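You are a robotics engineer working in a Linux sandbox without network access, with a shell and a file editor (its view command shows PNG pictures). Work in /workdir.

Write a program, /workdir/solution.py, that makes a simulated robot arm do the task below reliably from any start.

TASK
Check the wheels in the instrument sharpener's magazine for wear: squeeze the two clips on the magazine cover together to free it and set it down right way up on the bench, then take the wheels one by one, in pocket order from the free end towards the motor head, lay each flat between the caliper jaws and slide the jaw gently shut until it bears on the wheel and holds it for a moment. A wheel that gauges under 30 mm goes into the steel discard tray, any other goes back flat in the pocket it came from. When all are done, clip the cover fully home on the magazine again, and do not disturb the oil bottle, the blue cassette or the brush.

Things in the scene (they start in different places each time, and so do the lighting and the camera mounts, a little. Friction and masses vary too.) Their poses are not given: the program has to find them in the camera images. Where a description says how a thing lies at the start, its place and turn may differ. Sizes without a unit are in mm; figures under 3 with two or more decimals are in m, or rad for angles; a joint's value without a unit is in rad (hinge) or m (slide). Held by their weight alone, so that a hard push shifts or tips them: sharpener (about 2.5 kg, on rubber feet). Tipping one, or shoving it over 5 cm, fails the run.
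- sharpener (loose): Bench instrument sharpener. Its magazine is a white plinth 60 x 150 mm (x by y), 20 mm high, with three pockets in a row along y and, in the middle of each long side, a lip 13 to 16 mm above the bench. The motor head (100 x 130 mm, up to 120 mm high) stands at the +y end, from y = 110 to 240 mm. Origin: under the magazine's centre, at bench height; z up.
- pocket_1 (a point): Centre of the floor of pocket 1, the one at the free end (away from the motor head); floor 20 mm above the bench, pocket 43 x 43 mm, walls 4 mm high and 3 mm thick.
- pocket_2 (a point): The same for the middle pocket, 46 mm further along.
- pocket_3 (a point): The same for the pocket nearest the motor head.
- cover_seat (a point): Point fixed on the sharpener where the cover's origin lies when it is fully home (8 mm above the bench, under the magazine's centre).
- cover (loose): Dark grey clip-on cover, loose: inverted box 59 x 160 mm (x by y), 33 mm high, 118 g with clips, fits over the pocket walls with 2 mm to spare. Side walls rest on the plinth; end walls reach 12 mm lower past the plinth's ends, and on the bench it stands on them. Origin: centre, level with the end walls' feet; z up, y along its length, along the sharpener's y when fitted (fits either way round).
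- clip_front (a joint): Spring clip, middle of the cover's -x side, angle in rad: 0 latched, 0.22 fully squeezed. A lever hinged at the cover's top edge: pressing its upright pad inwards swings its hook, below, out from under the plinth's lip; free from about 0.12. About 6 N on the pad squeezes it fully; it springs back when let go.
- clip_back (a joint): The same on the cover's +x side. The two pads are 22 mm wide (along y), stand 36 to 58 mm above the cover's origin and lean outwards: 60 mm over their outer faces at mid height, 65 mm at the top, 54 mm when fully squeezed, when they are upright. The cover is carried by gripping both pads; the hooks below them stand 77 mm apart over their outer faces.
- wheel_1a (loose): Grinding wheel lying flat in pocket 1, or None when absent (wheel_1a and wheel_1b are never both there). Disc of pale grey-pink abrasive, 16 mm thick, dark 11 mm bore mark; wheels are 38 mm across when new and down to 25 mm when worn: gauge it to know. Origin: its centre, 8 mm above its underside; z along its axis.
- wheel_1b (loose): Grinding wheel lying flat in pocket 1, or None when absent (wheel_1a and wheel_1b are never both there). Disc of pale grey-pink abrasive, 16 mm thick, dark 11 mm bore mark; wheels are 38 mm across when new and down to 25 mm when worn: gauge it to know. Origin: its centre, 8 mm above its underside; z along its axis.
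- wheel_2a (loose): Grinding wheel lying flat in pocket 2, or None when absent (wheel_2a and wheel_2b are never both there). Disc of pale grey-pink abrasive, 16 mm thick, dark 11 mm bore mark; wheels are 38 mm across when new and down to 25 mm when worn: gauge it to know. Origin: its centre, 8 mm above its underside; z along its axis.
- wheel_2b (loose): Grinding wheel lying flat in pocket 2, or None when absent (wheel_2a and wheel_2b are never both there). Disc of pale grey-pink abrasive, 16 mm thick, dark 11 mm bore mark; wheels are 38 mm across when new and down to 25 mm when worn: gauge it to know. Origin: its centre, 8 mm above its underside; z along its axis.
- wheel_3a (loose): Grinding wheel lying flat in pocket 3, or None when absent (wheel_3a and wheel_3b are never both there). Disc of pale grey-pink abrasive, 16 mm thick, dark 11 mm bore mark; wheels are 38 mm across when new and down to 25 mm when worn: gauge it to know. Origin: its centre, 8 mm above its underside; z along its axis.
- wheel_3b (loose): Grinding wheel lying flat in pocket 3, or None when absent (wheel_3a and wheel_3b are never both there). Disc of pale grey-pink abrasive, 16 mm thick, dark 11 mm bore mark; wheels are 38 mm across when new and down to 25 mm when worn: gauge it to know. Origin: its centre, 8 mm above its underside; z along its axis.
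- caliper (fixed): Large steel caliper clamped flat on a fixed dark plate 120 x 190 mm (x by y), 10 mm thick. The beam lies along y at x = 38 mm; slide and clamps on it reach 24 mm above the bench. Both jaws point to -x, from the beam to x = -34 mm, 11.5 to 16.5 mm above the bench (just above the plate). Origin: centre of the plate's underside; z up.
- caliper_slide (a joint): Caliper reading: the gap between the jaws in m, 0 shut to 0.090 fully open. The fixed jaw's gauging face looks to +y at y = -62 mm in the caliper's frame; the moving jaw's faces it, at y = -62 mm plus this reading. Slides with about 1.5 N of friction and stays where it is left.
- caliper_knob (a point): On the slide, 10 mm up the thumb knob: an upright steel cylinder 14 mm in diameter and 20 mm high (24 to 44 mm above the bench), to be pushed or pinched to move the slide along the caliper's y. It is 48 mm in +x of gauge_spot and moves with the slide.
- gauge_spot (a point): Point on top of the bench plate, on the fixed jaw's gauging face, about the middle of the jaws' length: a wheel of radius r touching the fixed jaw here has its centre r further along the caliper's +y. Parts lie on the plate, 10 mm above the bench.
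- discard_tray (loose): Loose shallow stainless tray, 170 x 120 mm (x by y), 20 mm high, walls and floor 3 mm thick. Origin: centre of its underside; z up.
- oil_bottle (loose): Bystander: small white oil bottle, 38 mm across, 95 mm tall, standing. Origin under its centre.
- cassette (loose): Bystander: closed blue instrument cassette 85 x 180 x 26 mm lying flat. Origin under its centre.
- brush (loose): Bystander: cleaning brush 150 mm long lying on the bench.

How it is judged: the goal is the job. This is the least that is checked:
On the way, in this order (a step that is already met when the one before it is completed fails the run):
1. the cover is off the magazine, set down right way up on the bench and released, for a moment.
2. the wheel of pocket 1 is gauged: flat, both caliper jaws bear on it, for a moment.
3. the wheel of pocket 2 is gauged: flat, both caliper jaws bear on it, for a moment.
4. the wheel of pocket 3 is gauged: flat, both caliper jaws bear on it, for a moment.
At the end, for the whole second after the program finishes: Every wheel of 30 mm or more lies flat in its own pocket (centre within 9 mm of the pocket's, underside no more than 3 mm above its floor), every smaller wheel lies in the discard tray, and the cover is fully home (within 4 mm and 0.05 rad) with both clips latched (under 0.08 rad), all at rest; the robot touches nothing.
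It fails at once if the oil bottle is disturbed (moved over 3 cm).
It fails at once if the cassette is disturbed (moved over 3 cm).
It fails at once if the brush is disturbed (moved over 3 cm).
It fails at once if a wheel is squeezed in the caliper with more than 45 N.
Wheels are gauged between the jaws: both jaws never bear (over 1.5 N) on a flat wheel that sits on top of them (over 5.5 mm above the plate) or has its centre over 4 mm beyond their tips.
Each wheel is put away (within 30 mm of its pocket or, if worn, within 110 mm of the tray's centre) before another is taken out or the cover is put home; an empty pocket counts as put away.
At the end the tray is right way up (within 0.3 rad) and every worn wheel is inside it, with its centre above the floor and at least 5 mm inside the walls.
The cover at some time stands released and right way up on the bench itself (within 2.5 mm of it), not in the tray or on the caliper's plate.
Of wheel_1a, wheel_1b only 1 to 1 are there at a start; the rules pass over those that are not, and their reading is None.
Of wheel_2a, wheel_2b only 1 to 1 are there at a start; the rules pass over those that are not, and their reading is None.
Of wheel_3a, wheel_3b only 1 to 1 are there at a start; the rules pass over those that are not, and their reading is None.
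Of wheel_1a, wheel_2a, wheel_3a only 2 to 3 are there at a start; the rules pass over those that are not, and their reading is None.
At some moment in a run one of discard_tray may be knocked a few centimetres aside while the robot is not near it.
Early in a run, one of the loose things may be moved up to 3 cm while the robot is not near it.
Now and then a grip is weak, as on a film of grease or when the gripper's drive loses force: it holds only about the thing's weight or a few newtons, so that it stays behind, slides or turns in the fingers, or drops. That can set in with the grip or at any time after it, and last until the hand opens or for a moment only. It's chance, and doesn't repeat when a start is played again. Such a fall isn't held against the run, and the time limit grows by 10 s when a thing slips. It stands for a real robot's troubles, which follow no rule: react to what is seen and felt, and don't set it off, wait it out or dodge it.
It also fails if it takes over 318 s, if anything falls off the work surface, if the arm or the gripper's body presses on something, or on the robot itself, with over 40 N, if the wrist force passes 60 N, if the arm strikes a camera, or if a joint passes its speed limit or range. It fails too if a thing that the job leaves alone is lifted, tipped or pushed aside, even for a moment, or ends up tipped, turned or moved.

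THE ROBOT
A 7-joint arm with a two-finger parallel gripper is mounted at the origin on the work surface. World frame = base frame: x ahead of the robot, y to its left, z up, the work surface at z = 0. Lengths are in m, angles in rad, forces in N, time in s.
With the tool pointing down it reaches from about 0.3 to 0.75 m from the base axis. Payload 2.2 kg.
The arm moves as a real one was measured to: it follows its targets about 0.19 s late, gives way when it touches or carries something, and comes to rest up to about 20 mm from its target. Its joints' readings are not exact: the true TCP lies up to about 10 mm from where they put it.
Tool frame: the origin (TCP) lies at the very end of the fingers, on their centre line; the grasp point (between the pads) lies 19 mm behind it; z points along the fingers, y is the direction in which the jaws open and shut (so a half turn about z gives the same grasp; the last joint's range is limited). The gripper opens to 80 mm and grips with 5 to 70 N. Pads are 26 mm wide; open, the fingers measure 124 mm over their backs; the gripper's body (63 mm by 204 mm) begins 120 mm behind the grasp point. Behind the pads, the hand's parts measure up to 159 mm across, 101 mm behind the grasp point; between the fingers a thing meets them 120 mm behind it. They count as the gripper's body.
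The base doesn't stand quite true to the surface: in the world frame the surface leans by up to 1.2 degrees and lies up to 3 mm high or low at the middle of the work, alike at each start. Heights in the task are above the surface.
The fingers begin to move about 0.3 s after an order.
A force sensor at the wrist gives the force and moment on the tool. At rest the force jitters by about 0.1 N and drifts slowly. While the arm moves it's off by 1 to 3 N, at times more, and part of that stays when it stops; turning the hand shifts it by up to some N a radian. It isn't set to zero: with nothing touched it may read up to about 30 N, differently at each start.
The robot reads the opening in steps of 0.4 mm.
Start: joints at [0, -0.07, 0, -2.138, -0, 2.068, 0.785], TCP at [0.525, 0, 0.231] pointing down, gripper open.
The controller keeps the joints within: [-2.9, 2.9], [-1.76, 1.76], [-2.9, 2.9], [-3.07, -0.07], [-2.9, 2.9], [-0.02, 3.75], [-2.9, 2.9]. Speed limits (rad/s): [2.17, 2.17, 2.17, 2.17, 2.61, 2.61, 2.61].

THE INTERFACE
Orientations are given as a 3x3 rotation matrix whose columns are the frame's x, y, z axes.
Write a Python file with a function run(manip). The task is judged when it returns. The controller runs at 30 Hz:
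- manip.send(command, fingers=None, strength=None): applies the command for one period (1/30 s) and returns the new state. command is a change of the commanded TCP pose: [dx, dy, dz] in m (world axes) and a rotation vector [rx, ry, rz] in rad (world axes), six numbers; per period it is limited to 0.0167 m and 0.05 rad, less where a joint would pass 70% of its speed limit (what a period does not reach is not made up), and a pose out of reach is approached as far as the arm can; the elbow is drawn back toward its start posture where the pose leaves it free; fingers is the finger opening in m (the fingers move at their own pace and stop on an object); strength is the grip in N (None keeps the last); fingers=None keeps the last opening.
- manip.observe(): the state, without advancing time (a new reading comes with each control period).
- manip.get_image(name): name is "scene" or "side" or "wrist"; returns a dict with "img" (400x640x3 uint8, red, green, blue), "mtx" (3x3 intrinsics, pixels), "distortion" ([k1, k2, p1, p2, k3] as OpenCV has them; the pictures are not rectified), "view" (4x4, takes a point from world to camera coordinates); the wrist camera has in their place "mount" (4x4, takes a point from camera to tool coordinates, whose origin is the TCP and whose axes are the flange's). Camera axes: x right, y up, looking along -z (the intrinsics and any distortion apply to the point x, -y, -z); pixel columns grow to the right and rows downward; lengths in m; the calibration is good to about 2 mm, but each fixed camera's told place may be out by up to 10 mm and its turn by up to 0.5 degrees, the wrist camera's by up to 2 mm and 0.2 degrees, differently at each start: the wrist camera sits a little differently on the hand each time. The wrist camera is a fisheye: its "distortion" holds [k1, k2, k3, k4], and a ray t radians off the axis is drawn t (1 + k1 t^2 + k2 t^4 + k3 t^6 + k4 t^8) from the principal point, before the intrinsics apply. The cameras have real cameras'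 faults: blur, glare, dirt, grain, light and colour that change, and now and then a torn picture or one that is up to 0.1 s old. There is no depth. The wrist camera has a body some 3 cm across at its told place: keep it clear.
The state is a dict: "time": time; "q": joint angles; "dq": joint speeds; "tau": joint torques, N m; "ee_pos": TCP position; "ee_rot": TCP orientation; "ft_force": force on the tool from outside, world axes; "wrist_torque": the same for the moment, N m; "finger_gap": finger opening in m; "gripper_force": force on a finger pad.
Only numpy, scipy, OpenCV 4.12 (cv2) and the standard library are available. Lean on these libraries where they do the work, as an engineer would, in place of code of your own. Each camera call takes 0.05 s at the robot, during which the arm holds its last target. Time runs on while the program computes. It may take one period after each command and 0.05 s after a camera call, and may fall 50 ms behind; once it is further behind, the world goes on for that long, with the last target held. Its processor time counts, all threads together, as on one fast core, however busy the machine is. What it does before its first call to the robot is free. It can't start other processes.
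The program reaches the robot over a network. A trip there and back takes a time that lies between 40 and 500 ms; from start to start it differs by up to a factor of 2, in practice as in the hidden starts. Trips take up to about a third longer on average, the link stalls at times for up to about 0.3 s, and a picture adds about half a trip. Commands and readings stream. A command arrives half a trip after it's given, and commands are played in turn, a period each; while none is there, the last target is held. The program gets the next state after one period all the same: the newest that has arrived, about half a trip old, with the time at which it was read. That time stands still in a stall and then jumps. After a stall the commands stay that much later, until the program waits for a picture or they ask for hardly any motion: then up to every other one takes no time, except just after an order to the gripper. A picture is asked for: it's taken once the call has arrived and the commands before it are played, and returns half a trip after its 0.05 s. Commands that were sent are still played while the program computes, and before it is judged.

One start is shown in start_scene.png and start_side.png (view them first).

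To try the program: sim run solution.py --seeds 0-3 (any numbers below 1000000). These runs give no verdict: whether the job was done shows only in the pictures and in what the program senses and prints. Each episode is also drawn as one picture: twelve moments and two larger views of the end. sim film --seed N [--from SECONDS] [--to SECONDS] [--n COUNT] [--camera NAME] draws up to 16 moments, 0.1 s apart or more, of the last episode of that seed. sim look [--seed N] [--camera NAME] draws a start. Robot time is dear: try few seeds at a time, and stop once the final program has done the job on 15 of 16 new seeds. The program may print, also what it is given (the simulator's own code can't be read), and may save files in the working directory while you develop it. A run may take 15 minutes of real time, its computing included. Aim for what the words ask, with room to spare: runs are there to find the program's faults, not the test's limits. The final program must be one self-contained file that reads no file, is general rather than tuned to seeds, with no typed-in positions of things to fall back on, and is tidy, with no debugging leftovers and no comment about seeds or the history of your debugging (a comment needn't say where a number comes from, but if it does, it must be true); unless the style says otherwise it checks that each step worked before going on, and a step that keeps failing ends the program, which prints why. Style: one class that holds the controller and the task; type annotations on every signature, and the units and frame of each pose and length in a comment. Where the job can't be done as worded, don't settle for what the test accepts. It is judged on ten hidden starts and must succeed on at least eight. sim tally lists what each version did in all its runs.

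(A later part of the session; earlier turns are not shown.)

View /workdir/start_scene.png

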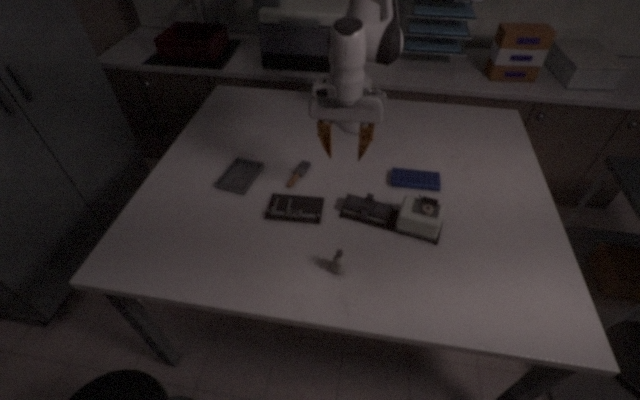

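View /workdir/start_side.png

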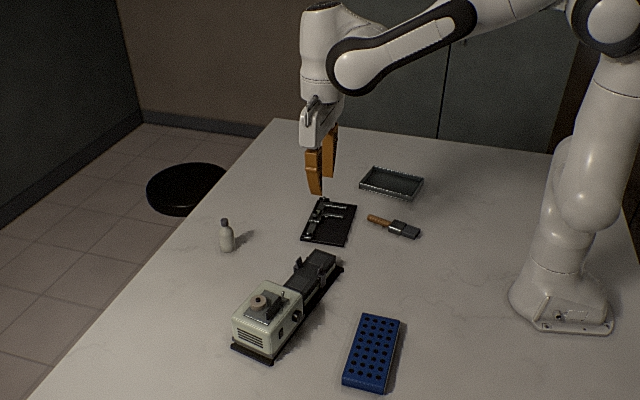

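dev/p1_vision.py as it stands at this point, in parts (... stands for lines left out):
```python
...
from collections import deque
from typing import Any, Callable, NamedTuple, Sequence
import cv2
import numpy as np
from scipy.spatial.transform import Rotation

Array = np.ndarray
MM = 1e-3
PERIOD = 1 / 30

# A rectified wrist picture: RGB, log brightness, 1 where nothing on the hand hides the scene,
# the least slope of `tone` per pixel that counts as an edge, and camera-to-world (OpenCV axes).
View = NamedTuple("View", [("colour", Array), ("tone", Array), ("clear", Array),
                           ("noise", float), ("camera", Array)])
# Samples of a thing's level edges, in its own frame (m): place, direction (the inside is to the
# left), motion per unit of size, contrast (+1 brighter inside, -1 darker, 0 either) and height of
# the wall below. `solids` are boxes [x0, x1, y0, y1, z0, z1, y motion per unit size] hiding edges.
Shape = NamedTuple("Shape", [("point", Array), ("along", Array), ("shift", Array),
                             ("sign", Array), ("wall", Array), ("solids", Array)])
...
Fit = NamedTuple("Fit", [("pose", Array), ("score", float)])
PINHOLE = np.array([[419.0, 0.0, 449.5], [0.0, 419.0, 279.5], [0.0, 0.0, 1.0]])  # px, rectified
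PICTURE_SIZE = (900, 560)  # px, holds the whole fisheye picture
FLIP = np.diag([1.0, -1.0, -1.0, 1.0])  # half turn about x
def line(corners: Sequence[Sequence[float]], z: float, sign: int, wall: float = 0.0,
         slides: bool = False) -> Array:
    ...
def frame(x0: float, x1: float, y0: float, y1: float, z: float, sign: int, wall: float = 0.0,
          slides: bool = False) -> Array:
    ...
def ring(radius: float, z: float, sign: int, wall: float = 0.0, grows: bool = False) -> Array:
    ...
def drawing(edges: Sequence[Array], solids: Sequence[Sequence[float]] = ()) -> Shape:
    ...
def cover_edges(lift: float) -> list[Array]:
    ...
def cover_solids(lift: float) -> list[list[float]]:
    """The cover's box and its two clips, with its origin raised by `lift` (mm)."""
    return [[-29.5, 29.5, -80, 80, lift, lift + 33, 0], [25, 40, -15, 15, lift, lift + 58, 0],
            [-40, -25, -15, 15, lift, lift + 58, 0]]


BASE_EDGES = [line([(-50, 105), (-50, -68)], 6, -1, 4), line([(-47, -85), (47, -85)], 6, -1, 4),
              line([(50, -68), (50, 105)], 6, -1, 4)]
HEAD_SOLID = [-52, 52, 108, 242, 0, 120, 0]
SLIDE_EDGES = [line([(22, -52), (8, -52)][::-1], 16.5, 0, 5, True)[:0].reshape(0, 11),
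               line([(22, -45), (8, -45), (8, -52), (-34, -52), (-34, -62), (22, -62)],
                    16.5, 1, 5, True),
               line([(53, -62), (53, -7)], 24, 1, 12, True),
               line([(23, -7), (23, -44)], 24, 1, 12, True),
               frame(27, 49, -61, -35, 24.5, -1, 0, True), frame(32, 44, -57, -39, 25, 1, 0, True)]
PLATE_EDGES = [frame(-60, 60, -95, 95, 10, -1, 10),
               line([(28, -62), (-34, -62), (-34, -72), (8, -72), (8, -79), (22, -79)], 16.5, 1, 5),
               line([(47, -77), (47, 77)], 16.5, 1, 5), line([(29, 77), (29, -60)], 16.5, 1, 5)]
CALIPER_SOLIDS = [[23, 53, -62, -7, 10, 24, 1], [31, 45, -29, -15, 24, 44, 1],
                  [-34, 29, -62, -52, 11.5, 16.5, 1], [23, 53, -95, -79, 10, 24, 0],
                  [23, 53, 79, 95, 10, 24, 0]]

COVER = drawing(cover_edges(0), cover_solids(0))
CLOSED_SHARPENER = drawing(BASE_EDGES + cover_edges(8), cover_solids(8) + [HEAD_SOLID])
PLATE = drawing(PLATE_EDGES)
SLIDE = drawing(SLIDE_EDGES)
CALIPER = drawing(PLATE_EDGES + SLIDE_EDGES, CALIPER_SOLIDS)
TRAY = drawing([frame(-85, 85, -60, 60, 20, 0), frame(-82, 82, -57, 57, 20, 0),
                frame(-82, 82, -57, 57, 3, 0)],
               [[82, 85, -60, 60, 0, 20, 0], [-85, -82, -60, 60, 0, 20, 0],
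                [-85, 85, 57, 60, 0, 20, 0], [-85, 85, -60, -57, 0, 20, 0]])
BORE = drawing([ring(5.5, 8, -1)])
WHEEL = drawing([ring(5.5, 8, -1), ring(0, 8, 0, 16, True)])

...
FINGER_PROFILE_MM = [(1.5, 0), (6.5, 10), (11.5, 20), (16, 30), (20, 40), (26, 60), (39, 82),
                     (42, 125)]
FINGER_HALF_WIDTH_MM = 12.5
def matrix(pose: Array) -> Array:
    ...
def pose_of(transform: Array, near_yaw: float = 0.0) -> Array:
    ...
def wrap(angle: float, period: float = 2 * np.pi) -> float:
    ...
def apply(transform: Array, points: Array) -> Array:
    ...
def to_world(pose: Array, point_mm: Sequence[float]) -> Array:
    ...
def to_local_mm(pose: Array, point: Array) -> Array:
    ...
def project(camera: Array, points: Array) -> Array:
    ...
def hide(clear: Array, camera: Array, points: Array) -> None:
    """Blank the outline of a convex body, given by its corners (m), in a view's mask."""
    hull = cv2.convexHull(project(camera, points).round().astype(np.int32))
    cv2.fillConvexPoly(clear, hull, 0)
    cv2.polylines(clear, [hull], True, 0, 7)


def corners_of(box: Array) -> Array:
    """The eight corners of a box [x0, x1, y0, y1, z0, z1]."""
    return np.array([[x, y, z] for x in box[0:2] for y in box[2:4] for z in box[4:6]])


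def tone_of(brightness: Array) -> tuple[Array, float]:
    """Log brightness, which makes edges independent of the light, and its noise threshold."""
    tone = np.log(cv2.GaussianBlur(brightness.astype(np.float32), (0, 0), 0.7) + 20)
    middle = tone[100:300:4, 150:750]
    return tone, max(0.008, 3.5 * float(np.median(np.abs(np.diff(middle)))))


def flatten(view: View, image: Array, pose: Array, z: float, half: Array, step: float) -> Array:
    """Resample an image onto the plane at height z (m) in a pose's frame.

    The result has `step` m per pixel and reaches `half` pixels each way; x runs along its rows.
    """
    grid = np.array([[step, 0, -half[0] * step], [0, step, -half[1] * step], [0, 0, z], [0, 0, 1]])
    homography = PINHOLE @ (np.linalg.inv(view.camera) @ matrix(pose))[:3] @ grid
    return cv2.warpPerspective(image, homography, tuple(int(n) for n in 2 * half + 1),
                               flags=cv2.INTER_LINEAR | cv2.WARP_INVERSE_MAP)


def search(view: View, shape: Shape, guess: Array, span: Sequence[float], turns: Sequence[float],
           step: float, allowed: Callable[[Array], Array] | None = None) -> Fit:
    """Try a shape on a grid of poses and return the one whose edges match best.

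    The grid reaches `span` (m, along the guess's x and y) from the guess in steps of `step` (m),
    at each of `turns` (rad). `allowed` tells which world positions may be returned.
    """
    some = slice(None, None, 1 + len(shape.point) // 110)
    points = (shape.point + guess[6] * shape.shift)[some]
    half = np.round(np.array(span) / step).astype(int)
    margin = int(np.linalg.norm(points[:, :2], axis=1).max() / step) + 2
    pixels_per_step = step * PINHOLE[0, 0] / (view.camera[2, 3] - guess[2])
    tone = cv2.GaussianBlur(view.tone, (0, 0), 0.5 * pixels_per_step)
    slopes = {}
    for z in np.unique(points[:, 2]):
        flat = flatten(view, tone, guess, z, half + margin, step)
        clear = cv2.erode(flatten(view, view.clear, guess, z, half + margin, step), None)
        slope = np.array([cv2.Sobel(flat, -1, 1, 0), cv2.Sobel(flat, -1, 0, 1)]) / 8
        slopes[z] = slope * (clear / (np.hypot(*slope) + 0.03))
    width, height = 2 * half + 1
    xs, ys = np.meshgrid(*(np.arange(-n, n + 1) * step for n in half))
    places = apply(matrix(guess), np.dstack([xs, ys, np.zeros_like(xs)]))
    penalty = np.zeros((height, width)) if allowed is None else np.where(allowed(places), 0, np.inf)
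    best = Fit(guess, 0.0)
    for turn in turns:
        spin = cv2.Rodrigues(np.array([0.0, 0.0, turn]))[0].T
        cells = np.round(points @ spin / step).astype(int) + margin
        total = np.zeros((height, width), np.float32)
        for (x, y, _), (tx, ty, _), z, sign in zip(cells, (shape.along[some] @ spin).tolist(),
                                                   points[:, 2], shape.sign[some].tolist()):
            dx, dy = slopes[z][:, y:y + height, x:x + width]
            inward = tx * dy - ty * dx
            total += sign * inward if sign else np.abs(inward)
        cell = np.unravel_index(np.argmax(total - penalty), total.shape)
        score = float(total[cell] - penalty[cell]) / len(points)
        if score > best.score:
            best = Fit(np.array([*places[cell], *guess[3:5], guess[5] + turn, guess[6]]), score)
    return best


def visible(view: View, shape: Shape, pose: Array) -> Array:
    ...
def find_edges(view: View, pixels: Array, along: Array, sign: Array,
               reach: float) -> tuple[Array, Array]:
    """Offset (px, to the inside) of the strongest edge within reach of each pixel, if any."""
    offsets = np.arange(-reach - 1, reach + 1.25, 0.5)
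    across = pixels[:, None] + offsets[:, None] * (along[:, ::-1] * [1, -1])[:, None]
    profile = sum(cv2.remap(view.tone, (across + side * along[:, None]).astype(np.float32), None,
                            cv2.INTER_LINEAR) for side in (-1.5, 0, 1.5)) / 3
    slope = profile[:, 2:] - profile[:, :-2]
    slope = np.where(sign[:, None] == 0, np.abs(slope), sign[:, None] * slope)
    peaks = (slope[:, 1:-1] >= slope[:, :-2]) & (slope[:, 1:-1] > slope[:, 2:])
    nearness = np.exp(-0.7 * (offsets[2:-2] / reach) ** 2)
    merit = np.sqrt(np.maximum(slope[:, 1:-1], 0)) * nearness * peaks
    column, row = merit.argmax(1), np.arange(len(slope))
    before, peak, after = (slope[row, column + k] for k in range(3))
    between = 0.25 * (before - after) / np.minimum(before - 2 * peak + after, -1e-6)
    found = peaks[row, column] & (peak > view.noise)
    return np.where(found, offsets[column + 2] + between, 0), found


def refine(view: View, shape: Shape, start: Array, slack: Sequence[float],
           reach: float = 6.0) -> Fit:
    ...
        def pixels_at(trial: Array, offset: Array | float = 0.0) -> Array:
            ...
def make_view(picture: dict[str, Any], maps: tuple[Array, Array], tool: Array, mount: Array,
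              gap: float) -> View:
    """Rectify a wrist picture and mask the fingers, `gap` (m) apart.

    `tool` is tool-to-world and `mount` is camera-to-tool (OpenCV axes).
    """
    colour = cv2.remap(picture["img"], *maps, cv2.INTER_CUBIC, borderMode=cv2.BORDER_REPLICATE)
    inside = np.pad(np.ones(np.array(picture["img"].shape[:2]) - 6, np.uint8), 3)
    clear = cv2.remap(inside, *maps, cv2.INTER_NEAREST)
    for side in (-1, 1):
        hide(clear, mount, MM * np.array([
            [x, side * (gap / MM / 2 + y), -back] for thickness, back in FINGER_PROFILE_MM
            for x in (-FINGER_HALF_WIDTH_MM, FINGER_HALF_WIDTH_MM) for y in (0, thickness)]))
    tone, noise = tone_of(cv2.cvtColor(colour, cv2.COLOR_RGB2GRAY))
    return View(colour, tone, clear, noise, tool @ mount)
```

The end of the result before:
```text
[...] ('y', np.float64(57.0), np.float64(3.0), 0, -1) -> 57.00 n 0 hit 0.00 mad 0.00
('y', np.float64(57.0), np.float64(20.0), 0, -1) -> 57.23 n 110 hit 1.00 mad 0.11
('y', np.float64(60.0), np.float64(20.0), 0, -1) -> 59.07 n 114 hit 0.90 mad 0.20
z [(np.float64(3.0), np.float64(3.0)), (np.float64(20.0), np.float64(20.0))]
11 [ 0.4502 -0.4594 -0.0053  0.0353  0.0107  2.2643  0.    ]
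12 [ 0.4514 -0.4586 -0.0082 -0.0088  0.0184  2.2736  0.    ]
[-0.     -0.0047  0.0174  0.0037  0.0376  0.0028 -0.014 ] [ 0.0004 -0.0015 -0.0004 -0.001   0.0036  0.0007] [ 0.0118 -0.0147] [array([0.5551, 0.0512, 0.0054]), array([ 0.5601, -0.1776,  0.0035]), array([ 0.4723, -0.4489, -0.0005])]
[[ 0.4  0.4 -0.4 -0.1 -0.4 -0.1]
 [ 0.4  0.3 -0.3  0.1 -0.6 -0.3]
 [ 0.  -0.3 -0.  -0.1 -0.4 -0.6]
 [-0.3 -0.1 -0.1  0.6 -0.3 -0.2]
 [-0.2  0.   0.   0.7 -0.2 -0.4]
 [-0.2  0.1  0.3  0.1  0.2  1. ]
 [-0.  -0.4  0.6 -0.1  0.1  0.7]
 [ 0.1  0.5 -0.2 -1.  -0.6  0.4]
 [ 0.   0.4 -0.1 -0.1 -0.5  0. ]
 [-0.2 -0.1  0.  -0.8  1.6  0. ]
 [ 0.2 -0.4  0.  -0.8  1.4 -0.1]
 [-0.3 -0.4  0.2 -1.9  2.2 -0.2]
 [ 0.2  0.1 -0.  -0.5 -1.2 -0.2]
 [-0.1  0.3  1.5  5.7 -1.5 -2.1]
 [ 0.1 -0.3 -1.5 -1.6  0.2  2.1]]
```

```bash
cd /workdir; python3 - <<'E'
s=open('dev/p1_vision.py').read()
s=s.replace('''SLIDE_EDGES = [line([(22, -52), (8, -52)][::-1], 16.5, 0, 5, True)[:0].reshape(0, 11),
               line(''','''SLIDE_EDGES = [line(''')
s=s.replace("top + 0.5","top + 2").replace("6, -1, 4)","5, -1, 3)")
s=s.replace("frame(-82, 82, -57, 57, 3, 0)","frame(-81.8, 81.8, -56.8, 56.8, 3, 0)")
s=s.replace("frame(32, 44, -57, -39, 25, 1","frame(32, 44, -57, -39, 25.5, 1")
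s=s.replace('''PLATE = drawing''','''OPEN_SHARPENER = drawing(
    BASE_EDGES + [line([(30, 16), (30, 75), (-30, 75), (-30, 16)], 20, 1, 15),
                  line([(-30, -16), (-30, -75), (30, -75), (30, -16)], 20, 1, 15)],
    [[-30, 30, -75, 75, 0, 20, 0], [-24.5, 24.5, -70.5, 70.5, 20, 24, 0], HEAD_SOLID])
PLATE = drawing''')
a=s.index('def tone_of');b=s.index('def flatten')
s=s[:a]+s[b:]
s=s.replace('''    tone, noise = tone_of(cv2.cvtColor(colour, cv2.COLOR_RGB2GRAY))
''','''    grey = cv2.cvtColor(colour, cv2.COLOR_RGB2GRAY).astype(np.float32)
    tone = cv2.GaussianBlur(grey, (0, 0), 0.7) + 20
    noise = max(0.008, 3.5 * float(np.median(np.abs(np.diff(np.log(tone[100:300:4, 150:750]))))))
''')
s=s.replace("tone = cv2.GaussianBlur(view.tone, (0, 0), 0.5 * pixels_per_step)","tone = cv2.GaussianBlur(np.log(view.tone), (0, 0), 0.5 * pixels_per_step)")
s=s.replace("slope = profile[:, 2:] - profile[:, :-2]","slope = (profile[:, 2:] - profile[:, :-2]) / (profile.mean(1, keepdims=True) + 1)")
s=s.replace("RGB, log brightness, 1 where","RGB, brightness, 1 where").replace("the least slope of `tone` per pixel","the least relative slope of `tone` per pixel")
s=s.replace("cv2.polylines(clear, [hull], True, 0, 7)","cv2.polylines(clear, [hull], True, 0, 9)")
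open('dev/p1_vision.py','w').write(s)
E
cat > dev/p2_task.py <<'E'


# ---------------------------------------------------------------------------------------------
# The arm

# Modified Denavit-Hartenberg rows (a in m, d in m, alpha in rad).
LINKS = [(0, 0.333, 0), (0, 0, -np.pi / 2), (0, 0.316, np.pi / 2), (0.0825, 0, np.pi / 2),
         (-0.0825, 0.384, -np.pi / 2), (0, 0, np.pi / 2), (0.088, 0, np.pi / 2)]
TOOL_LENGTH = 0.2053  # m, flange to TCP
# The arm pulls towards its target with a spring in each joint and one at the flange, against
# dry friction in the joints. The figures come from its torque readings in slow test moves.
JOINT_SPRING = np.diag([40.0, 30, 50, 25, 35, 25, 10])  # N m/rad
FLANGE_SPRING = np.diag([400.0, 400, 400, 15, 15, 15])  # N/m and N m/rad
JOINT_FRICTION = np.array([0.6, 1.0, 0.6, 0.85, 0.7, 0.8, 0.45])  # N m
JOINT_STEP = 0.62 * PERIOD * np.array([2.17] * 4 + [2.61] * 3)  # rad per period


def jacobians(joints: Array) -> tuple[Array, Array]:
    """The 6x7 Jacobians (world axes) of the TCP and of the flange."""
    link, axes, origins = np.eye(4), [], []
    for (a, d, alpha), angle in zip(LINKS, joints):
        ca, sa, c, s = np.cos(alpha), np.sin(alpha), np.cos(angle), np.sin(angle)
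        link = link @ np.array([[c, -s, 0, a], [s * ca, c * ca, -sa, -d * sa],
                                [s * sa, c * sa, ca, d * ca], [0, 0, 0, 1]])
        axes.append(link[:3, 2])
        origins.append(link[:3, 3])
    tcp, flange = (np.hstack([np.cross(axes, origins[-1] + length * axes[-1] - origins), axes]).T
                   for length in (0.107 + TOOL_LENGTH, 0.107))
    return tcp, flange


def reachable_yaw(position: Array, yaw: float, period: float = np.pi) -> float:
    """The hand's yaw, changed by whole periods if need be to keep the last joint in range."""
    middle = np.arctan2(position[1], position[0]) + np.pi / 4
    offset = wrap(yaw - middle)
    return middle + (offset if abs(offset) < 2.75 else wrap(offset, period))


# ---------------------------------------------------------------------------------------------
# The task

TRAVEL_HEIGHT = 0.12  # m, TCP above the bench: a carried wheel clears the oil bottle
WORN_BELOW = 0.030  # m
POCKET_Y_MM = (-46, 0, 46)  # sharpener frame
JAW_OPENING = 0.052  # m, reading at which wheels go in and out of the caliper
WHEEL_GRIP_DEPTH = 0.0085  # m, fingertips below a wheel's top
COVER_GRIP_MM = (0, 0, 41)  # TCP in the cover's frame
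SQUEEZED_GAP = 0.054  # m
GOOD_FIT = 0.55
TRIES = 4
# How far the seven entries of a pose may be out (m, rad).
LOOSE = (0.01, 0.01, 0.004, 0.003, 0.003, 0.03, 0)
LEANING = (0.01, 0.01, 0.004, 0.02, 0.02, 0.03, 0)
IN_HAND = (0.003, 0.003, 0.003, 0.05, 0.05, 0.02, 0)


class WheelCheck:
    """The arm's controller and the wheel check that runs on it."""

    def __init__(self, manip: Any) -> None:
        self.manip = manip
        self.state = manip.observe()
        # Servo. All four are hand poses as the joints read them (world frame, m and rad).
        self.reference = pose_of(self.tool_reading() @ FLIP)  # where the hand should be
        self.command = self.reference.copy()  # the arm's target: the sum of the commands sent
        self.expected = self.reference.copy()  # the reference as late as the arm follows it
        self.in_transit = deque([self.reference] * 7, maxlen=7)
        self.slip = np.zeros(7)  # share (-1 to 1) of each joint's friction being made up for
        self.bias = np.zeros(7)  # N m, steady torque being made up for
        self.fresh = True  # whether the last period brought a new reading
        self.forces = deque([np.array(self.state["ft_force"])], maxlen=8)  # N, world axes
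        self.opening, self.strength = 0.08, 20.0  # m, N
        self.held_width: float | None = None  # m, finger gap when the present grip closed
        self.lost_at: Array | None = None  # m, world: the TCP when that grip came up empty
        # Camera.
        picture = manip.get_image("wrist")
        self.mount = picture["mount"] @ FLIP  # camera (OpenCV axes) to tool
        self.maps = cv2.fisheye.initUndistortRectifyMap(
            picture["mtx"], np.array(picture["distortion"], float), np.eye(3), PINHOLE,
            PICTURE_SIZE, cv2.CV_32FC1)
        # Lean (rad, about the outward and the sideways axis from the base) that the joints read
        # when the hand is square to the bench, and the number of pictures it was taken from.
        self.lean = np.zeros(2)
        self.lean_count = 0
        # Poses of the things (world frame, m and rad), filled in as they are seen.
        self.sharpener = self.caliper = self.tray = self.cover = self.wheel = np.zeros(7)
        self.discarded: list[Array] = []  # mm, tray frame

    def say(self, text: str) -> None:
        """Print a line of the job's record."""
        print(f"{self.state['time']:6.1f} s  {text}")

    # ----- Servo -----

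    def tool_reading(self) -> Array:
        """Tool-to-world as the joints read it."""
        tool = np.eye(4)
        tool[:3, :3], tool[:3, 3] = self.state["ee_rot"], self.state["ee_pos"]
        return tool

    def hand_reading(self) -> Array:
        """The hand's pose as the joints read it."""
        return pose_of(self.tool_reading() @ FLIP, self.reference[5])

    def tcp(self) -> Array:
        """The TCP's position (m, world)."""
        return np.array(self.state["ee_pos"])

    def lean_axes(self, position: Array) -> Array:
        """The outward and the sideways axis (columns, world xy) at a position (m, world)."""
        x, y = position[:2] / np.hypot(*position[:2])
        return np.array([[x, -y], [y, x]])

    def tool(self) -> Array:
        """Tool-to-world with the lean error of the joint readings taken out."""
        tool = self.tool_reading()
        lean = self.lean_axes(self.tcp()) @ self.lean
        tool[:3, :3] = Rotation.from_rotvec([*-lean, 0]).as_matrix() @ tool[:3, :3]
        return tool

    def send(self, change: Array) -> None:
        """Play one period with a change of the arm's target (m and rad, world axes)."""
        before = self.state["time"]
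        self.state = self.manip.send(change, fingers=self.opening, strength=self.strength)
        self.fresh = self.state["time"] > before
        self.forces.append(np.array(self.state["ft_force"]))
        if (self.held_width is not None and self.lost_at is None
                and self.state["finger_gap"] < self.held_width - 5 * MM):
            self.lost_at = self.tcp()

    def track(self, reference: Array, feedback: bool = True) -> None:
        """Servo for one period towards a hand pose, making up for the joints' friction."""
        velocity = (reference - self.reference) / PERIOD
        self.reference = reference
        expected_velocity = (self.in_transit[0] - self.expected) / 0.13
        self.expected = self.expected + expected_velocity * PERIOD
        self.in_transit.append(reference)
        # In fast moves the error tells more about the link's delay than about the arm.
        calm = 1 / (1 + (np.linalg.norm(expected_velocity[:3]) / 0.03) ** 2
                    + (expected_velocity[5] / 0.15) ** 2)
        error = (self.expected - self.hand_reading()) * calm * feedback
        jacobian, flange = jacobians(self.state["q"])
        inverse = np.linalg.pinv(jacobian)
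        spring = JOINT_SPRING + flange.T @ FLANGE_SPRING @ flange
        behind = inverse @ error * self.fresh
        behind -= np.clip(behind, -3e-4, 3e-4)
        self.slip = np.clip(self.slip + 2200 * PERIOD * (behind + 0.14 * inverse @ velocity), -1, 1)
        stuck = self.slip * behind > 0.98 * np.abs(behind)
        self.bias = np.clip(self.bias + 1.4 * PERIOD * stuck * (spring @ behind), -4, 4)
        torque = 0.8 * JOINT_FRICTION * self.slip + self.bias
        step = reference + jacobian @ np.linalg.solve(spring, torque) + 0.35 * error - self.command
        step /= max(1, np.abs(inverse @ step / JOINT_STEP).max(),
                    np.linalg.norm(step[:3]) / 0.016, np.linalg.norm(step[3:]) / 0.048)
        turn = matrix(self.command + step)[:3, :3] @ matrix(self.command)[:3, :3].T
        self.command = self.command + step
        self.send(np.concatenate([step[:3], Rotation.from_matrix(turn).as_rotvec()]))

    def wait(self, seconds: float) -> None:
        """Hold the arm's target, without correcting it."""
        for _ in range(round(seconds / PERIOD)):
            self.send(np.zeros(6))

    def stay_here(self) -> None:
        """Take the hand's present pose as the reference, as after a contact has moved it."""
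        self.reference = self.expected = self.hand_reading()
        self.in_transit.extend([self.reference] * 7)

    def goal(self, position: Array, yaw: float | None, lean: Sequence[float]) -> Array:
        """The hand pose to ask for, so as to have a position (m, world) and a true lean (rad)."""
        if not 0.28 < np.hypot(*position[:2]) < 0.80:
            raise RuntimeError(f"the place {np.round(position, 3)} is out of reach")
        lean = self.lean_axes(position) @ self.lean + lean
        return np.array([*position[:3], *lean, self.reference[5] if yaw is None else yaw])

    def move(self, position: Array, yaw: float | None = None, lean: Sequence[float] = (0, 0),
             speed: float = 0.28) -> None:
        """Move the TCP in a straight line to a position (m, world), at up to `speed` m/s."""
        start = self.reference
        change = self.goal(position, yaw, lean) - start
        distance = np.linalg.norm(change[:3])
        cruise = max(distance / speed, abs(change[5]) / 1.25, np.linalg.norm(change[3:5]) / 0.3)
        ramp = np.clip(np.sqrt(distance / 0.5) + abs(change[5]), 0.15, 0.45)
        ticks = np.arange(1, round((max(cruise, ramp) + ramp) / PERIOD) + 1)
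        pace = np.minimum(np.minimum(ticks, ticks[::-1]), ramp / PERIOD)
        for share in np.cumsum(pace) / pace.sum():
            self.track(start + share * change)

    def settle(self, tolerance: float = 2 * MM, timeout: float = 1.5) -> None:
        """Servo until the hand is at rest within `tolerance` (m) of the reference."""
        recent: deque[Array] = deque(maxlen=4)
        for _ in range(round(timeout / PERIOD)):
            self.track(self.reference)
            if self.fresh:
                # An angle counts as the distance it makes 0.1 m away.
                recent.append((self.hand_reading() - self.reference) * [1, 1, 0.6, 0.03, 0.03, 0.1])
            if (len(recent) == 4 and np.linalg.norm(recent[-1]) < tolerance
                    and np.linalg.norm(recent[-1] - recent[0]) < 0.4 * MM):
                return

    def force_since(self, baseline: Array) -> Array:
        """The force on the tool (N, world axes) that has arisen since a baseline was taken."""
        return np.mean(list(self.forces)[-2:], axis=0) - baseline

    def feel(self, position: Array, speed: float, limit: float, feedback: bool = True) -> bool:
        """Move from rest towards a position (m, world); stop and return True at `limit` N."""
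        baseline = np.median(self.forces, axis=0)
        start = self.reference
        change = np.concatenate([position[:3] - start[:3], np.zeros(3)])
        distance = np.linalg.norm(change)
        count = max(1, round(distance / speed / PERIOD))
        for tick in range(1, count + 11):
            self.track(start + change * min(1, tick / count), feedback)
            if -self.force_since(baseline) @ change[:3] / distance > limit:
                return True
        return False

    def rise(self, height: float) -> None:
        """Go straight up to a height (m, world), if the TCP is below it."""
        if self.reference[2] < height - 2 * MM:
            lean = self.reference[3:5] - self.lean_axes(self.reference) @ self.lean
            self.move(np.array([*self.reference[:2], height]), lean=lean)

    def travel(self, position: Array, yaw: float) -> None:
        """Go to a position (m, world) and come to rest; long ways lead over everything."""
        if np.hypot(*(position[:2] - self.reference[:2])) > 0.11 or abs(yaw - self.reference[5]) > 1:
            height = self.sharpener[2] + TRAVEL_HEIGHT
            self.rise(height)
            self.move(np.array([*position[:2], max(height, position[2])]), yaw)
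        else:
            self.rise(position[2] - 15 * MM)
        if np.linalg.norm(position[:3] - self.reference[:3]) > 0.1 * MM:
            self.move(position, yaw)
        self.settle(3 * MM)

    def set_fingers(self, opening: float, strength: float) -> float:
        """Move the fingers with the arm held, wait until they stop and return their gap (m)."""
        self.opening, self.strength = opening, strength
        start, gaps = self.state["time"], deque(maxlen=4)
        while self.state["time"] < start + 2.5:
            self.send(np.zeros(6))
            if self.fresh:
                gaps.append(self.state["finger_gap"])
            if abs(self.state["finger_gap"] - opening) < 1.5 * MM:
                break
            if self.state["time"] > start + 0.8 and len(gaps) == 4 and np.ptp(gaps) < 0.5 * MM:
                break
        return self.state["finger_gap"]

    def grip(self, strength: float) -> float:
        """Close the fingers, start watching the grip and return the width (m) they hold."""
        self.held_width, self.lost_at = None, None
        self.held_width = self.set_fingers(0.0, strength)
        self.stay_here()
        return self.held_width

    def release(self, opening: float) -> None:
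        """Open the fingers to `opening` (m) where the hand is."""
        self.held_width = None
        self.set_fingers(opening, self.strength)
        self.stay_here()

    def ease_off(self) -> None:
        """After a touch, let most of the pressing force go."""
        self.stay_here()
        self.slip[:] = 0
        for _ in range(3):
            self.track(self.reference, feedback=False)

    # ----- Seeing -----

    def look(self) -> View:
        """Take a wrist picture."""
        picture = self.manip.get_image("wrist")
        self.state = self.manip.observe()
        return make_view(picture, self.maps, self.tool(), self.mount, self.state["finger_gap"])

    def learn_lean(self, view: View, shape: Shape, pose: Array) -> View:
        """Refine the lean error from a thing that stands level; return the view corrected."""
        fit = refine(view, shape, pose, LEANING)
        if fit.score < 0.7:
            return view
        before = self.tool()
        self.lean_count += 1
        self.lean += self.lean_axes(self.tcp()).T @ fit.pose[3:5] / min(self.lean_count, 3)
        return view._replace(camera=self.tool() @ np.linalg.inv(before) @ view.camera)

    def match(self, view: View, shape: Shape, guess: Array, span: float) -> Fit:
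        """Fit a shape that lies level within `span` (m) of a guess."""
        turns = np.arange(-1, 1.01, 0.25) * min(0.25, 5 * span)
        start = search(view, shape, guess, (span, span), turns, max(2 * MM, span / 20)).pose
        return refine(view, shape, start, LOOSE)

    def locate(self, name: str, shape: Shape, guess: Array, level: bool = False) -> tuple[Array, View]:
        """Find a thing near a guess in a new picture; `level` also learns the lean from it."""
        for span in (0.016, 0.04, 0.08):
            view = self.look()
            fit = self.match(view, shape, guess, span)
            if level:
                view = self.learn_lean(view, shape, fit.pose)
                fit = self.match(view, shape, fit.pose, 0.008)
            if fit.score > GOOD_FIT:
                return fit.pose, view
        raise RuntimeError(f"cannot make out the {name}")

    def locate_caliper(self, level: bool = False) -> View:
        """Update the caliper's pose and reading from a new picture."""
        for _ in range(TRIES):
            pose, view = self.locate("caliper", PLATE, self.caliper, level)
            middle = np.array([*to_world(pose, (0, 45, 0)), *pose[3:6], 0])
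            slide = search(view, SLIDE, middle, (0, 0.046), [0], MM)
            pose[6] = to_local_mm(pose, slide.pose)[1] * MM
            fit = refine(view, CALIPER, pose, LOOSE[:6] + (0.003,))
            if fit.score > GOOD_FIT and slide.score > 0.2:
                self.caliper = fit.pose
                return view
        raise RuntimeError("cannot read the caliper")

    def survey(self) -> list[View]:
        """Look the bench over from above and find the sharpener, the caliper and the tray."""
        views = []
        for position in ((0.40, 0.05, 0.38), (0.60, 0.10, 0.36), (0.54, -0.32, 0.36)):
            self.move(np.array(position), 0.0, speed=0.35)
            self.settle(10 * MM)
            views.append(self.look())
        taken: list[Array] = []

        def elsewhere(places: Array) -> Array:
            free = np.ones(places.shape[:2], bool)
            for centre in taken:
                free &= np.linalg.norm(places - centre, axis=2) > 0.10
            return free

        def find(name: str, shape: Shape, turn: float) -> Array:
            found = [(search(view, shape, np.array([*view.camera[:2, 3] - (0.07, 0), 0, 0, 0, 0, 0]),
                             (0.2, 0.4), np.arange(-turn, turn, 0.08), 5 * MM, elsewhere), view)
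                     for view in views]
            coarse, view = max(found, key=lambda pair: pair[0].score)
            if coarse.score < 0.3:
                raise RuntimeError(f"cannot find the {name}")
            pose = refine(view, shape, coarse.pose, LOOSE[:2] + (0.001,) + LOOSE[3:]).pose
            taken.append(pose[:3])
            self.say(f"{name} at {np.round(pose[:2], 3)} m, turned {pose[5]:.2f} rad ({coarse.score:.2f})")
            return pose

        self.caliper = find("caliper", PLATE, 1.2)
        self.sharpener = find("sharpener", CLOSED_SHARPENER, 1.2)
        taken.append(to_world(self.sharpener, (0, 160, 0)))
        self.tray = find("tray", TRAY, np.pi / 2)
        return views

    def choose_parking(self, views: Sequence[View]) -> Array:
        """A pose for the cover on bare bench, with a clear way there from the magazine."""
        step, half = 4 * MM, np.array([110, 90])
        origin = self.sharpener
        busy = np.ones(2 * half[::-1] + 1, np.uint8)
        marked = np.zeros_like(busy)
        for view in views:
            smooth = np.log(cv2.GaussianBlur(view.colour, (0, 0), 1.6).astype(np.float32) + 20)
            flat = flatten(view, smooth, origin, 0, half, step)
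            seen = cv2.erode(flatten(view, view.clear, origin, 0, half, step), np.ones((5, 5))) > 0
            contrast = cv2.morphologyEx(flat, cv2.MORPH_GRADIENT, np.ones((3, 3))).max(2)
            busy[seen] = 0
            marked[seen & (contrast > 0.2)] = 1
        room_mm = cv2.distanceTransform(1 - (busy | marked), cv2.DIST_L2, 5) * step / MM
        outline = np.array([(x, y) for x in (-40, 0, 40) for y in range(-80, 81, 20)])

        def room_at(x: float, y: float) -> float:
            cells = np.round((outline + (x, y)) * MM / step).astype(int) + half
            return room_mm[cells[:, 1], cells[:, 0]].min()

        best, best_merit = None, -np.inf
        for x in (*range(-300, -120, 10), *range(130, 301, 10)):
            for y in range(-150, 61, 10):
                position = to_world(origin, (x, y, 0))
                if not 0.33 < np.hypot(*position[:2]) < 0.70 or y > 0.25 * abs(x):
                    continue
                way = min(room_at(x * share, y * share)
                          for share in np.linspace(min(1, 130 / abs(x)), 1, 5))
                merit = min(room_at(x, y), 50) + min(way, 15) - 0.05 * np.hypot(x, y)
                if room_at(x, y) > 10 and merit > best_merit:
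                    best, best_merit = np.array([*position, 0, 0, origin[5], 0]), merit
        if best is None:
            raise RuntimeError("there is no room on the bench for the cover")
        self.say(f"parking at {np.round(to_local_mm(origin, best))} merit {best_merit:.0f}")
        return best

    # ----- The cover -----

    def seat(self, lift: float = 0.0) -> Array:
        """The cover's pose when it is `lift` (m) above home."""
        return np.array([*to_world(self.sharpener, (0, 0, 8 + lift / MM)), *self.sharpener[3:]])

    def sharpener_yaw(self) -> float:
        """The hand's yaw (rad) at the magazine: jaws across it, camera towards the motor head."""
        return reachable_yaw(self.sharpener, self.sharpener[5] + np.pi / 2)

    def grip_cover(self) -> bool:
        """Squeeze the clips of the cover, just seen from above, and lift it clear."""
        yaw = self.reference[5] + wrap(self.cover[5] + np.pi / 2 - self.reference[5], np.pi)
        self.move(to_world(self.cover, (0, 0, 66)), yaw, self.cover[3:5])
        self.settle(1.5 * MM)
        if self.feel(to_world(self.cover, COVER_GRIP_MM), 0.04, 6):
            self.say("the fingers met something above the clips")
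            self.ease_off()
            return False
        self.settle(1.5 * MM, 0.6)
        gap = self.grip(30)
        self.say(f"cover gap {gap / MM:.1f}")
        if abs(gap - SQUEEZED_GAP) > 2.5 * MM:
            self.say(f"the clips are not squeezed: the fingers are {gap / MM:.1f} mm apart")
        elif self.feel(self.tcp() + (0, 0, 0.018), 0.035, 12):
            self.say("the cover does not come free")
            self.ease_off()
        else:
            self.rise(self.sharpener[2] + 0.095)
            return True
        self.release(0.08)
        return False

    def see_held_cover(self, view: View) -> Array | None:
        """The pose of the cover in the hand, or None if it is not there; masks it in the view."""
        if self.lost_at is not None:
            return None
        hand = pose_of(self.tool() @ FLIP, self.reference[5])
        guess = np.array([*to_world(hand, -np.array(COVER_GRIP_MM)), *hand[3:5],
                          hand[5] - np.pi / 2, 0])
        fit = refine(view, COVER, guess, IN_HAND, 10)
        self.say(f"held cover {to_local_mm(hand, fit.pose).round(1)} {(fit.pose[3:6] - guess[3:6]).round(3)} {fit.score:.2f}")
        if fit.score < GOOD_FIT:
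            return None
        for box in COVER.solids:
            hide(view.clear, view.camera, apply(matrix(fit.pose), corners_of(box)))
        return fit.pose

    def bring_cover(self, held: Array, target: Array, speed: float = 0.15) -> None:
        """Move the hand so that the cover, just seen at pose `held`, comes to pose `target`."""
        target = target.copy()
        target[5] = held[5] + wrap(target[5] - held[5], np.pi)
        hand = pose_of(matrix(target) @ np.linalg.inv(matrix(held)) @ self.tool() @ FLIP,
                       self.reference[5])
        self.move(hand[:3], hand[5], hand[3:5], speed)

    def take_cover_off(self, views: Sequence[View]) -> None:
        """Unclip the cover and stand it on the bench."""
        self.opening = 0.08
        self.travel(to_world(self.sharpener, (0, -10, 125)), self.sharpener_yaw())
        self.sharpener, _ = self.locate("sharpener", CLOSED_SHARPENER, self.sharpener, level=True)
        parking = self.choose_parking(views)
        self.cover, _ = self.locate("cover", COVER, self.seat())
        if not self.grip_cover():
            raise RuntimeError("no grip")
        self.settle()
        held = self.see_held_cover(self.look())
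        self.bring_cover(held, parking + [0, 0, 0.05, 0, 0, 0, 0])
        self.move(self.reference[:3] - (0, 0, 0.04))
        self.settle()
        touched = self.feel(self.reference[:3] - (0, 0, 0.03), 0.018, 3.5)
        self.ease_off()
        self.say(f"touch {touched} {self.tcp()}")
        self.release(0.08)
        self.rise(parking[2] + 0.11)
        self.settle()
        self.cover, _ = self.locate("cover", COVER, parking)

    def put_cover_on(self) -> None:
        """Clip the cover home."""
        self.opening = 0.08
        self.travel(to_world(self.cover, (0, 0, 110)), self.sharpener_yaw())
        self.cover, _ = self.locate("cover", COVER, self.cover)
        if not self.grip_cover():
            raise RuntimeError("no grip")
        self.settle()
        held = self.see_held_cover(self.look())
        self.bring_cover(held, self.seat(0.045))
        for lift in (0.020, 0.019):
            self.settle(1 * MM)
            view = self.look()
            held = self.see_held_cover(view)
            fit = self.match(view, OPEN_SHARPENER, self.sharpener, 0.012)
            self.say(f"{fit} {to_local_mm(self.sharpener, fit.pose)} {to_local_mm(fit.pose, held)}")
            self.bring_cover(held, self.seat(lift))
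        self.settle(0.8 * MM)
        touched = self.feel(self.reference[:3] - (0, 0, 0.03), 0.015, 4)
        self.ease_off()
        self.say(f"touch {touched} {to_local_mm(self.sharpener, self.tcp())}")
        self.look()
        self.release(0.08)
        self.rise(self.sharpener[2] + 0.11)
        self.settle()
        self.cover, _ = self.locate("cover", COVER, self.seat())
        self.say(f"cover {to_local_mm(self.sharpener, self.cover)}")

    # ----- The caliper -----

    def caliper_yaw(self) -> float:
        """The hand's yaw (rad) at the caliper: jaws across the beam, camera over the fixed jaw."""
        return reachable_yaw(self.caliper, self.caliper[5] - np.pi / 2)

    def knob(self, reading: float, height_mm: float) -> Array:
        """World position (m) on the knob's axis at a reading (m) and a height above the bench."""
        return to_world(self.caliper, (38, -22 + reading / MM, height_mm))

    def pinch_knob(self) -> bool:
        """Take the thumb knob between the fingertips."""
        self.opening = 0.030
        self.travel(self.knob(self.caliper[6], 70), self.caliper_yaw())
        self.locate_caliper(level=True)
        self.move(self.knob(self.caliper[6], 50), self.caliper_yaw())
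        self.settle()
        if self.feel(self.knob(self.caliper[6], 30), 0.04, 6):
            self.ease_off()
            return False
        gap = self.grip(25)
        self.say(f"knob gap {gap / MM:.1f} reading {self.caliper[6] / MM:.1f}")
        return abs(gap - 0.014) < 3 * MM

    def slide_to(self, reading: float) -> None:
        """With the knob pinched, move the slide from its last reading to another (m)."""
        start = self.reference
        change = self.knob(reading, 0) - self.knob(self.caliper[6], 0)
        self.feel(self.tcp() + change, 0.04, 15, feedback=False)
        self.caliper[6] = reading

    def open_caliper(self) -> None:
        """Slide the jaw open far enough for any wheel."""
        self.travel(to_world(self.caliper, (10, 30, 125)), self.caliper_yaw())
        self.locate_caliper(level=True)
        self.pinch_knob()
        self.slide_to(JAW_OPENING)
        self.release(0.030)
        self.rise(self.caliper[2] + 0.07)
        self.settle()
        self.locate_caliper()
        self.say(f"opened to {self.caliper[6] / MM:.1f}")

    def gauge(self) -> float:
        """Shut the jaw on the wheel, read the caliper (m) and open it again."""
        self.pinch_knob()
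        self.wait(0.2)
        baseline = np.median(self.forces, axis=0)
        change = self.knob(2 * self.wheel[6] - 0.03, 0) - self.knob(self.caliper[6], 0)
        bears = self.feel(self.tcp() + change, 0.016, 7, feedback=False)
        self.wait(0.8)
        self.locate_caliper()
        reading = self.caliper[6]
        self.say(f"bears {bears} {self.force_since(baseline)} reading {reading / MM:.2f}")
        self.stay_here()
        self.slide_to(JAW_OPENING)
        self.release(0.030)
        self.rise(self.caliper[2] + 0.06)
        return reading

    # ----- The wheels -----

    def see_wheel(self, view: View, guess: Array, span: float) -> Fit:
        """Fit a wheel that lies flat at the guess's height, within `span` (m) of it."""
        bore = search(view, BORE, guess, (span, span), [0], 0.8 * MM)
        return refine(view, BORE, bore.pose, (0.002, 0.002, 0, 0, 0, 0, 0), 3)

    def pick_wheel(self, yaw: float) -> bool:
        """Take the wheel, just seen from above, by its rim."""
        top = self.wheel[:3] + (0, 0, 0.008)
        self.move(top + (0, 0, 0.008), yaw)
        self.settle(1.5 * MM)
        if self.feel(top - (0, 0, WHEEL_GRIP_DEPTH), 0.035, 5):
            self.ease_off()
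            return False
        self.settle(1 * MM, 0.5)
        width = self.grip(20)
        self.say(f"wheel width {width / MM:.1f}")
        self.wheel[6] = width / 2
        self.move(self.reference[:3] + (0, 0, 0.02), speed=0.08)
        return True

    def see_held_wheel(self, view: View) -> Array:
        guess = np.array([*self.tcp() + (0, 0, WHEEL_GRIP_DEPTH - 0.008), 0, 0, 0, self.wheel[6]])
        fit = self.see_wheel(view, guess, 0.01)
        self.say(f"held wheel {(fit.pose[:3] - self.tcp()) / MM} {fit.score:.2f}")
        return fit.pose

    def set_wheel_down(self, view: View, target: Array) -> None:
        held = self.see_held_wheel(view)
        self.move(self.tcp() + target - held[:3] + (0, 0, 0.010))
        self.settle(0.8 * MM)
        self.look()
        want = self.reference[:3] - (0, 0, 0.010)
        touched = self.feel(want - (0, 0, 0.015), 0.015, 3.5)
        self.ease_off()
        self.say(f"touch {touched} {(self.tcp() - want) / MM}")
        self.release(2 * self.wheel[6] + 0.012)
        self.rise(target[2] + 0.045)
        self.wheel[:3] = target

    def check_wheel(self, pocket: int) -> None:
        y = POCKET_Y_MM[pocket]
        self.opening = 0.054
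        self.travel(to_world(self.sharpener, (0, y, 85)), self.sharpener_yaw())
        self.sharpener, view = self.locate("magazine", OPEN_SHARPENER, self.sharpener)
        fit = self.see_wheel(view, np.array([*to_world(self.sharpener, (0, y, 28)), 0, 0, 0, 0.019]), 0.012)
        self.wheel = fit.pose
        self.say(f"wheel {to_local_mm(self.sharpener, self.wheel)} {fit.score:.2f}")
        self.pick_wheel(self.sharpener_yaw())
        spot = (-10, -57 + self.wheel[6] / MM, 18)
        self.travel(to_world(self.caliper, spot) + (0, 0, 0.045), self.caliper_yaw())
        view = self.locate_caliper()
        self.set_wheel_down(view, to_world(self.caliper, spot))
        reading = self.gauge()
        self.opening = 2 * self.wheel[6] + 0.014
        spot = (-10, -62 + self.wheel[6] / MM, 18)
        self.travel(to_world(self.caliper, spot) + (0, 0, 0.045), self.caliper_yaw())
        view = self.locate_caliper()
        self.wheel[:3] = to_world(self.caliper, spot)
        fit = self.see_wheel(view, self.wheel, 0.012)
        self.wheel = fit.pose
        self.say(f"wheel {to_local_mm(self.caliper, self.wheel)} {fit.score:.2f}")
        self.pick_wheel(self.caliper_yaw())
        if reading < WORN_BELOW:
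            self.travel(to_world(self.tray, (0, 0, 120)), self.caliper_yaw())
            self.tray, view = self.locate("tray", TRAY, self.tray)
            self.set_wheel_down(view, to_world(self.tray, (0, 0, 11)))
        else:
            self.travel(to_world(self.sharpener, (0, y, 70)), self.sharpener_yaw())
            self.sharpener, view = self.locate("magazine", OPEN_SHARPENER, self.sharpener)
            self.set_wheel_down(view, to_world(self.sharpener, (0, y, 28)))
        self.settle()
        fit = self.see_wheel(self.look(), self.wheel, 0.012)
        self.say(f"wheel left {(fit.pose - self.wheel)[:3] / MM} {fit.score:.2f}")

    def do_job(self) -> None:
        """The whole job."""
        views = self.survey()
        self.open_caliper()
        self.take_cover_off(views)
        for pocket in range(3):
            self.check_wheel(pocket)
        self.put_cover_on()


def run(manip: Any) -> None:
    """Do the wheel check; if a step keeps failing, stop and say why."""
    job = WheelCheck(manip)
    try:
        job.do_job()
    except RuntimeError as failure:
        job.say(f"stopped: {failure}")
E
cat > dev/tail.py <<'E'


# ---- development harness: logs pictures, fits and states ----
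import pickle as _pk, sys as _sys, traceback as _tb, hashlib as _hl
np.set_printoptions(precision=3, suppress=True, linewidth=200)
_LOG = dict(pics=[], steps=[], fits=[], said=[])
_refine0, _run0 = refine, run
def refine(view, shape, start, slack, reach=6.0):
    f = _refine0(view, shape, start, slack, reach)
    name = next((k for k, v in globals().items() if v is shape), '?')
    _LOG['fits'].append((len(_LOG['pics']) - 1, name, start.copy(), f.pose.copy(), f.score, view.camera.copy()))
    return f
_init0 = WheelCheck.__init__
def _init(self, m):
    m.job = self; _init0(self, m)
WheelCheck.__init__ = _init
class _M:
    def __init__(s, m): s.m = m; s.job = None
    def observe(s): return s.m.observe()
    def send(s, c, fingers=None, strength=None):
        if _INJECT: fingers, strength = _INJECT(s.job, fingers, strength)
        st = s.m.send(c, fingers=fingers, strength=strength)
        _LOG['steps'].append((st, s.job.reference.copy(), s.job.command.copy(), s.job.bias.copy(), fingers)); return st
    def get_image(s, n):
        im = s.m.get_image(n); f = _sys._getframe(1); w = []
        while f and len(w) < 5: w.append(f.f_code.co_name); f = f.f_back
        _LOG['pics'].append((n, im, s.m.observe(), '<'.join(w[1:]), getattr(s.job, 'lean', np.zeros(2)).copy())); return im
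_INJECT = None
def run(manip):
    try: _run0(_M(manip))
    except Exception: print(_tb.format_exc())
    finally:
        _LOG['end'] = [manip.get_image(n) for n in ('side',)]
        key = _hl.md5(_LOG['pics'][0][1]['mount'].tobytes()).hexdigest()[:4]
        import os
        n = len(os.listdir('dev/logs')); fn = f'dev/logs/{n:03d}_{key}.pkl'
        while os.path.exists(fn): fn = fn[:-4] + 'x.pkl'
        _pk.dump(_LOG, open(fn, 'wb')); print('log', fn)
E
mkdir -p dev/logs; cat dev/p1_vision.py dev/p2_task.py > solution.py; cat solution.py dev/tail.py > dev/try.py; time sim run dev/try.py --seeds 1
```

```text
seed 1: ran (29.21 s, 0.84 s of it while the program computed)
  peaks (forces smoothed over 0.04 s; joint_speed as a share of its limit): {'wrist_N': 8.97, 'joint_speed': 0.57}
  printed:
       7.5 s  caliper at [ 0.52 -0.16] m, turned 0.05 rad (0.80)
       7.5 s  sharpener at [0.632 0.202] m, turned 0.06 rad (0.76)
       7.5 s  tray at [ 0.433 -0.459] m, turned -1.43 rad (0.63)
      14.8 s  knob gap 10.8 reading 30.1
      17.5 s  opened to 48.5
      22.6 s  parking at [-170. -120.    0.] merit 52
      27.0 s  cover gap 51.1
      27.0 s  the clips are not squeezed: the fingers are 51.1 mm apart
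      27.7 s  stopped: no grip
    log dev/logs/000_32ab.pkl
seed 1 drawn, picture: /workdir/pics/film_3_1.png
1 run

real	0m25.531s
user	0m0.024s
sys	0m0.004s
```

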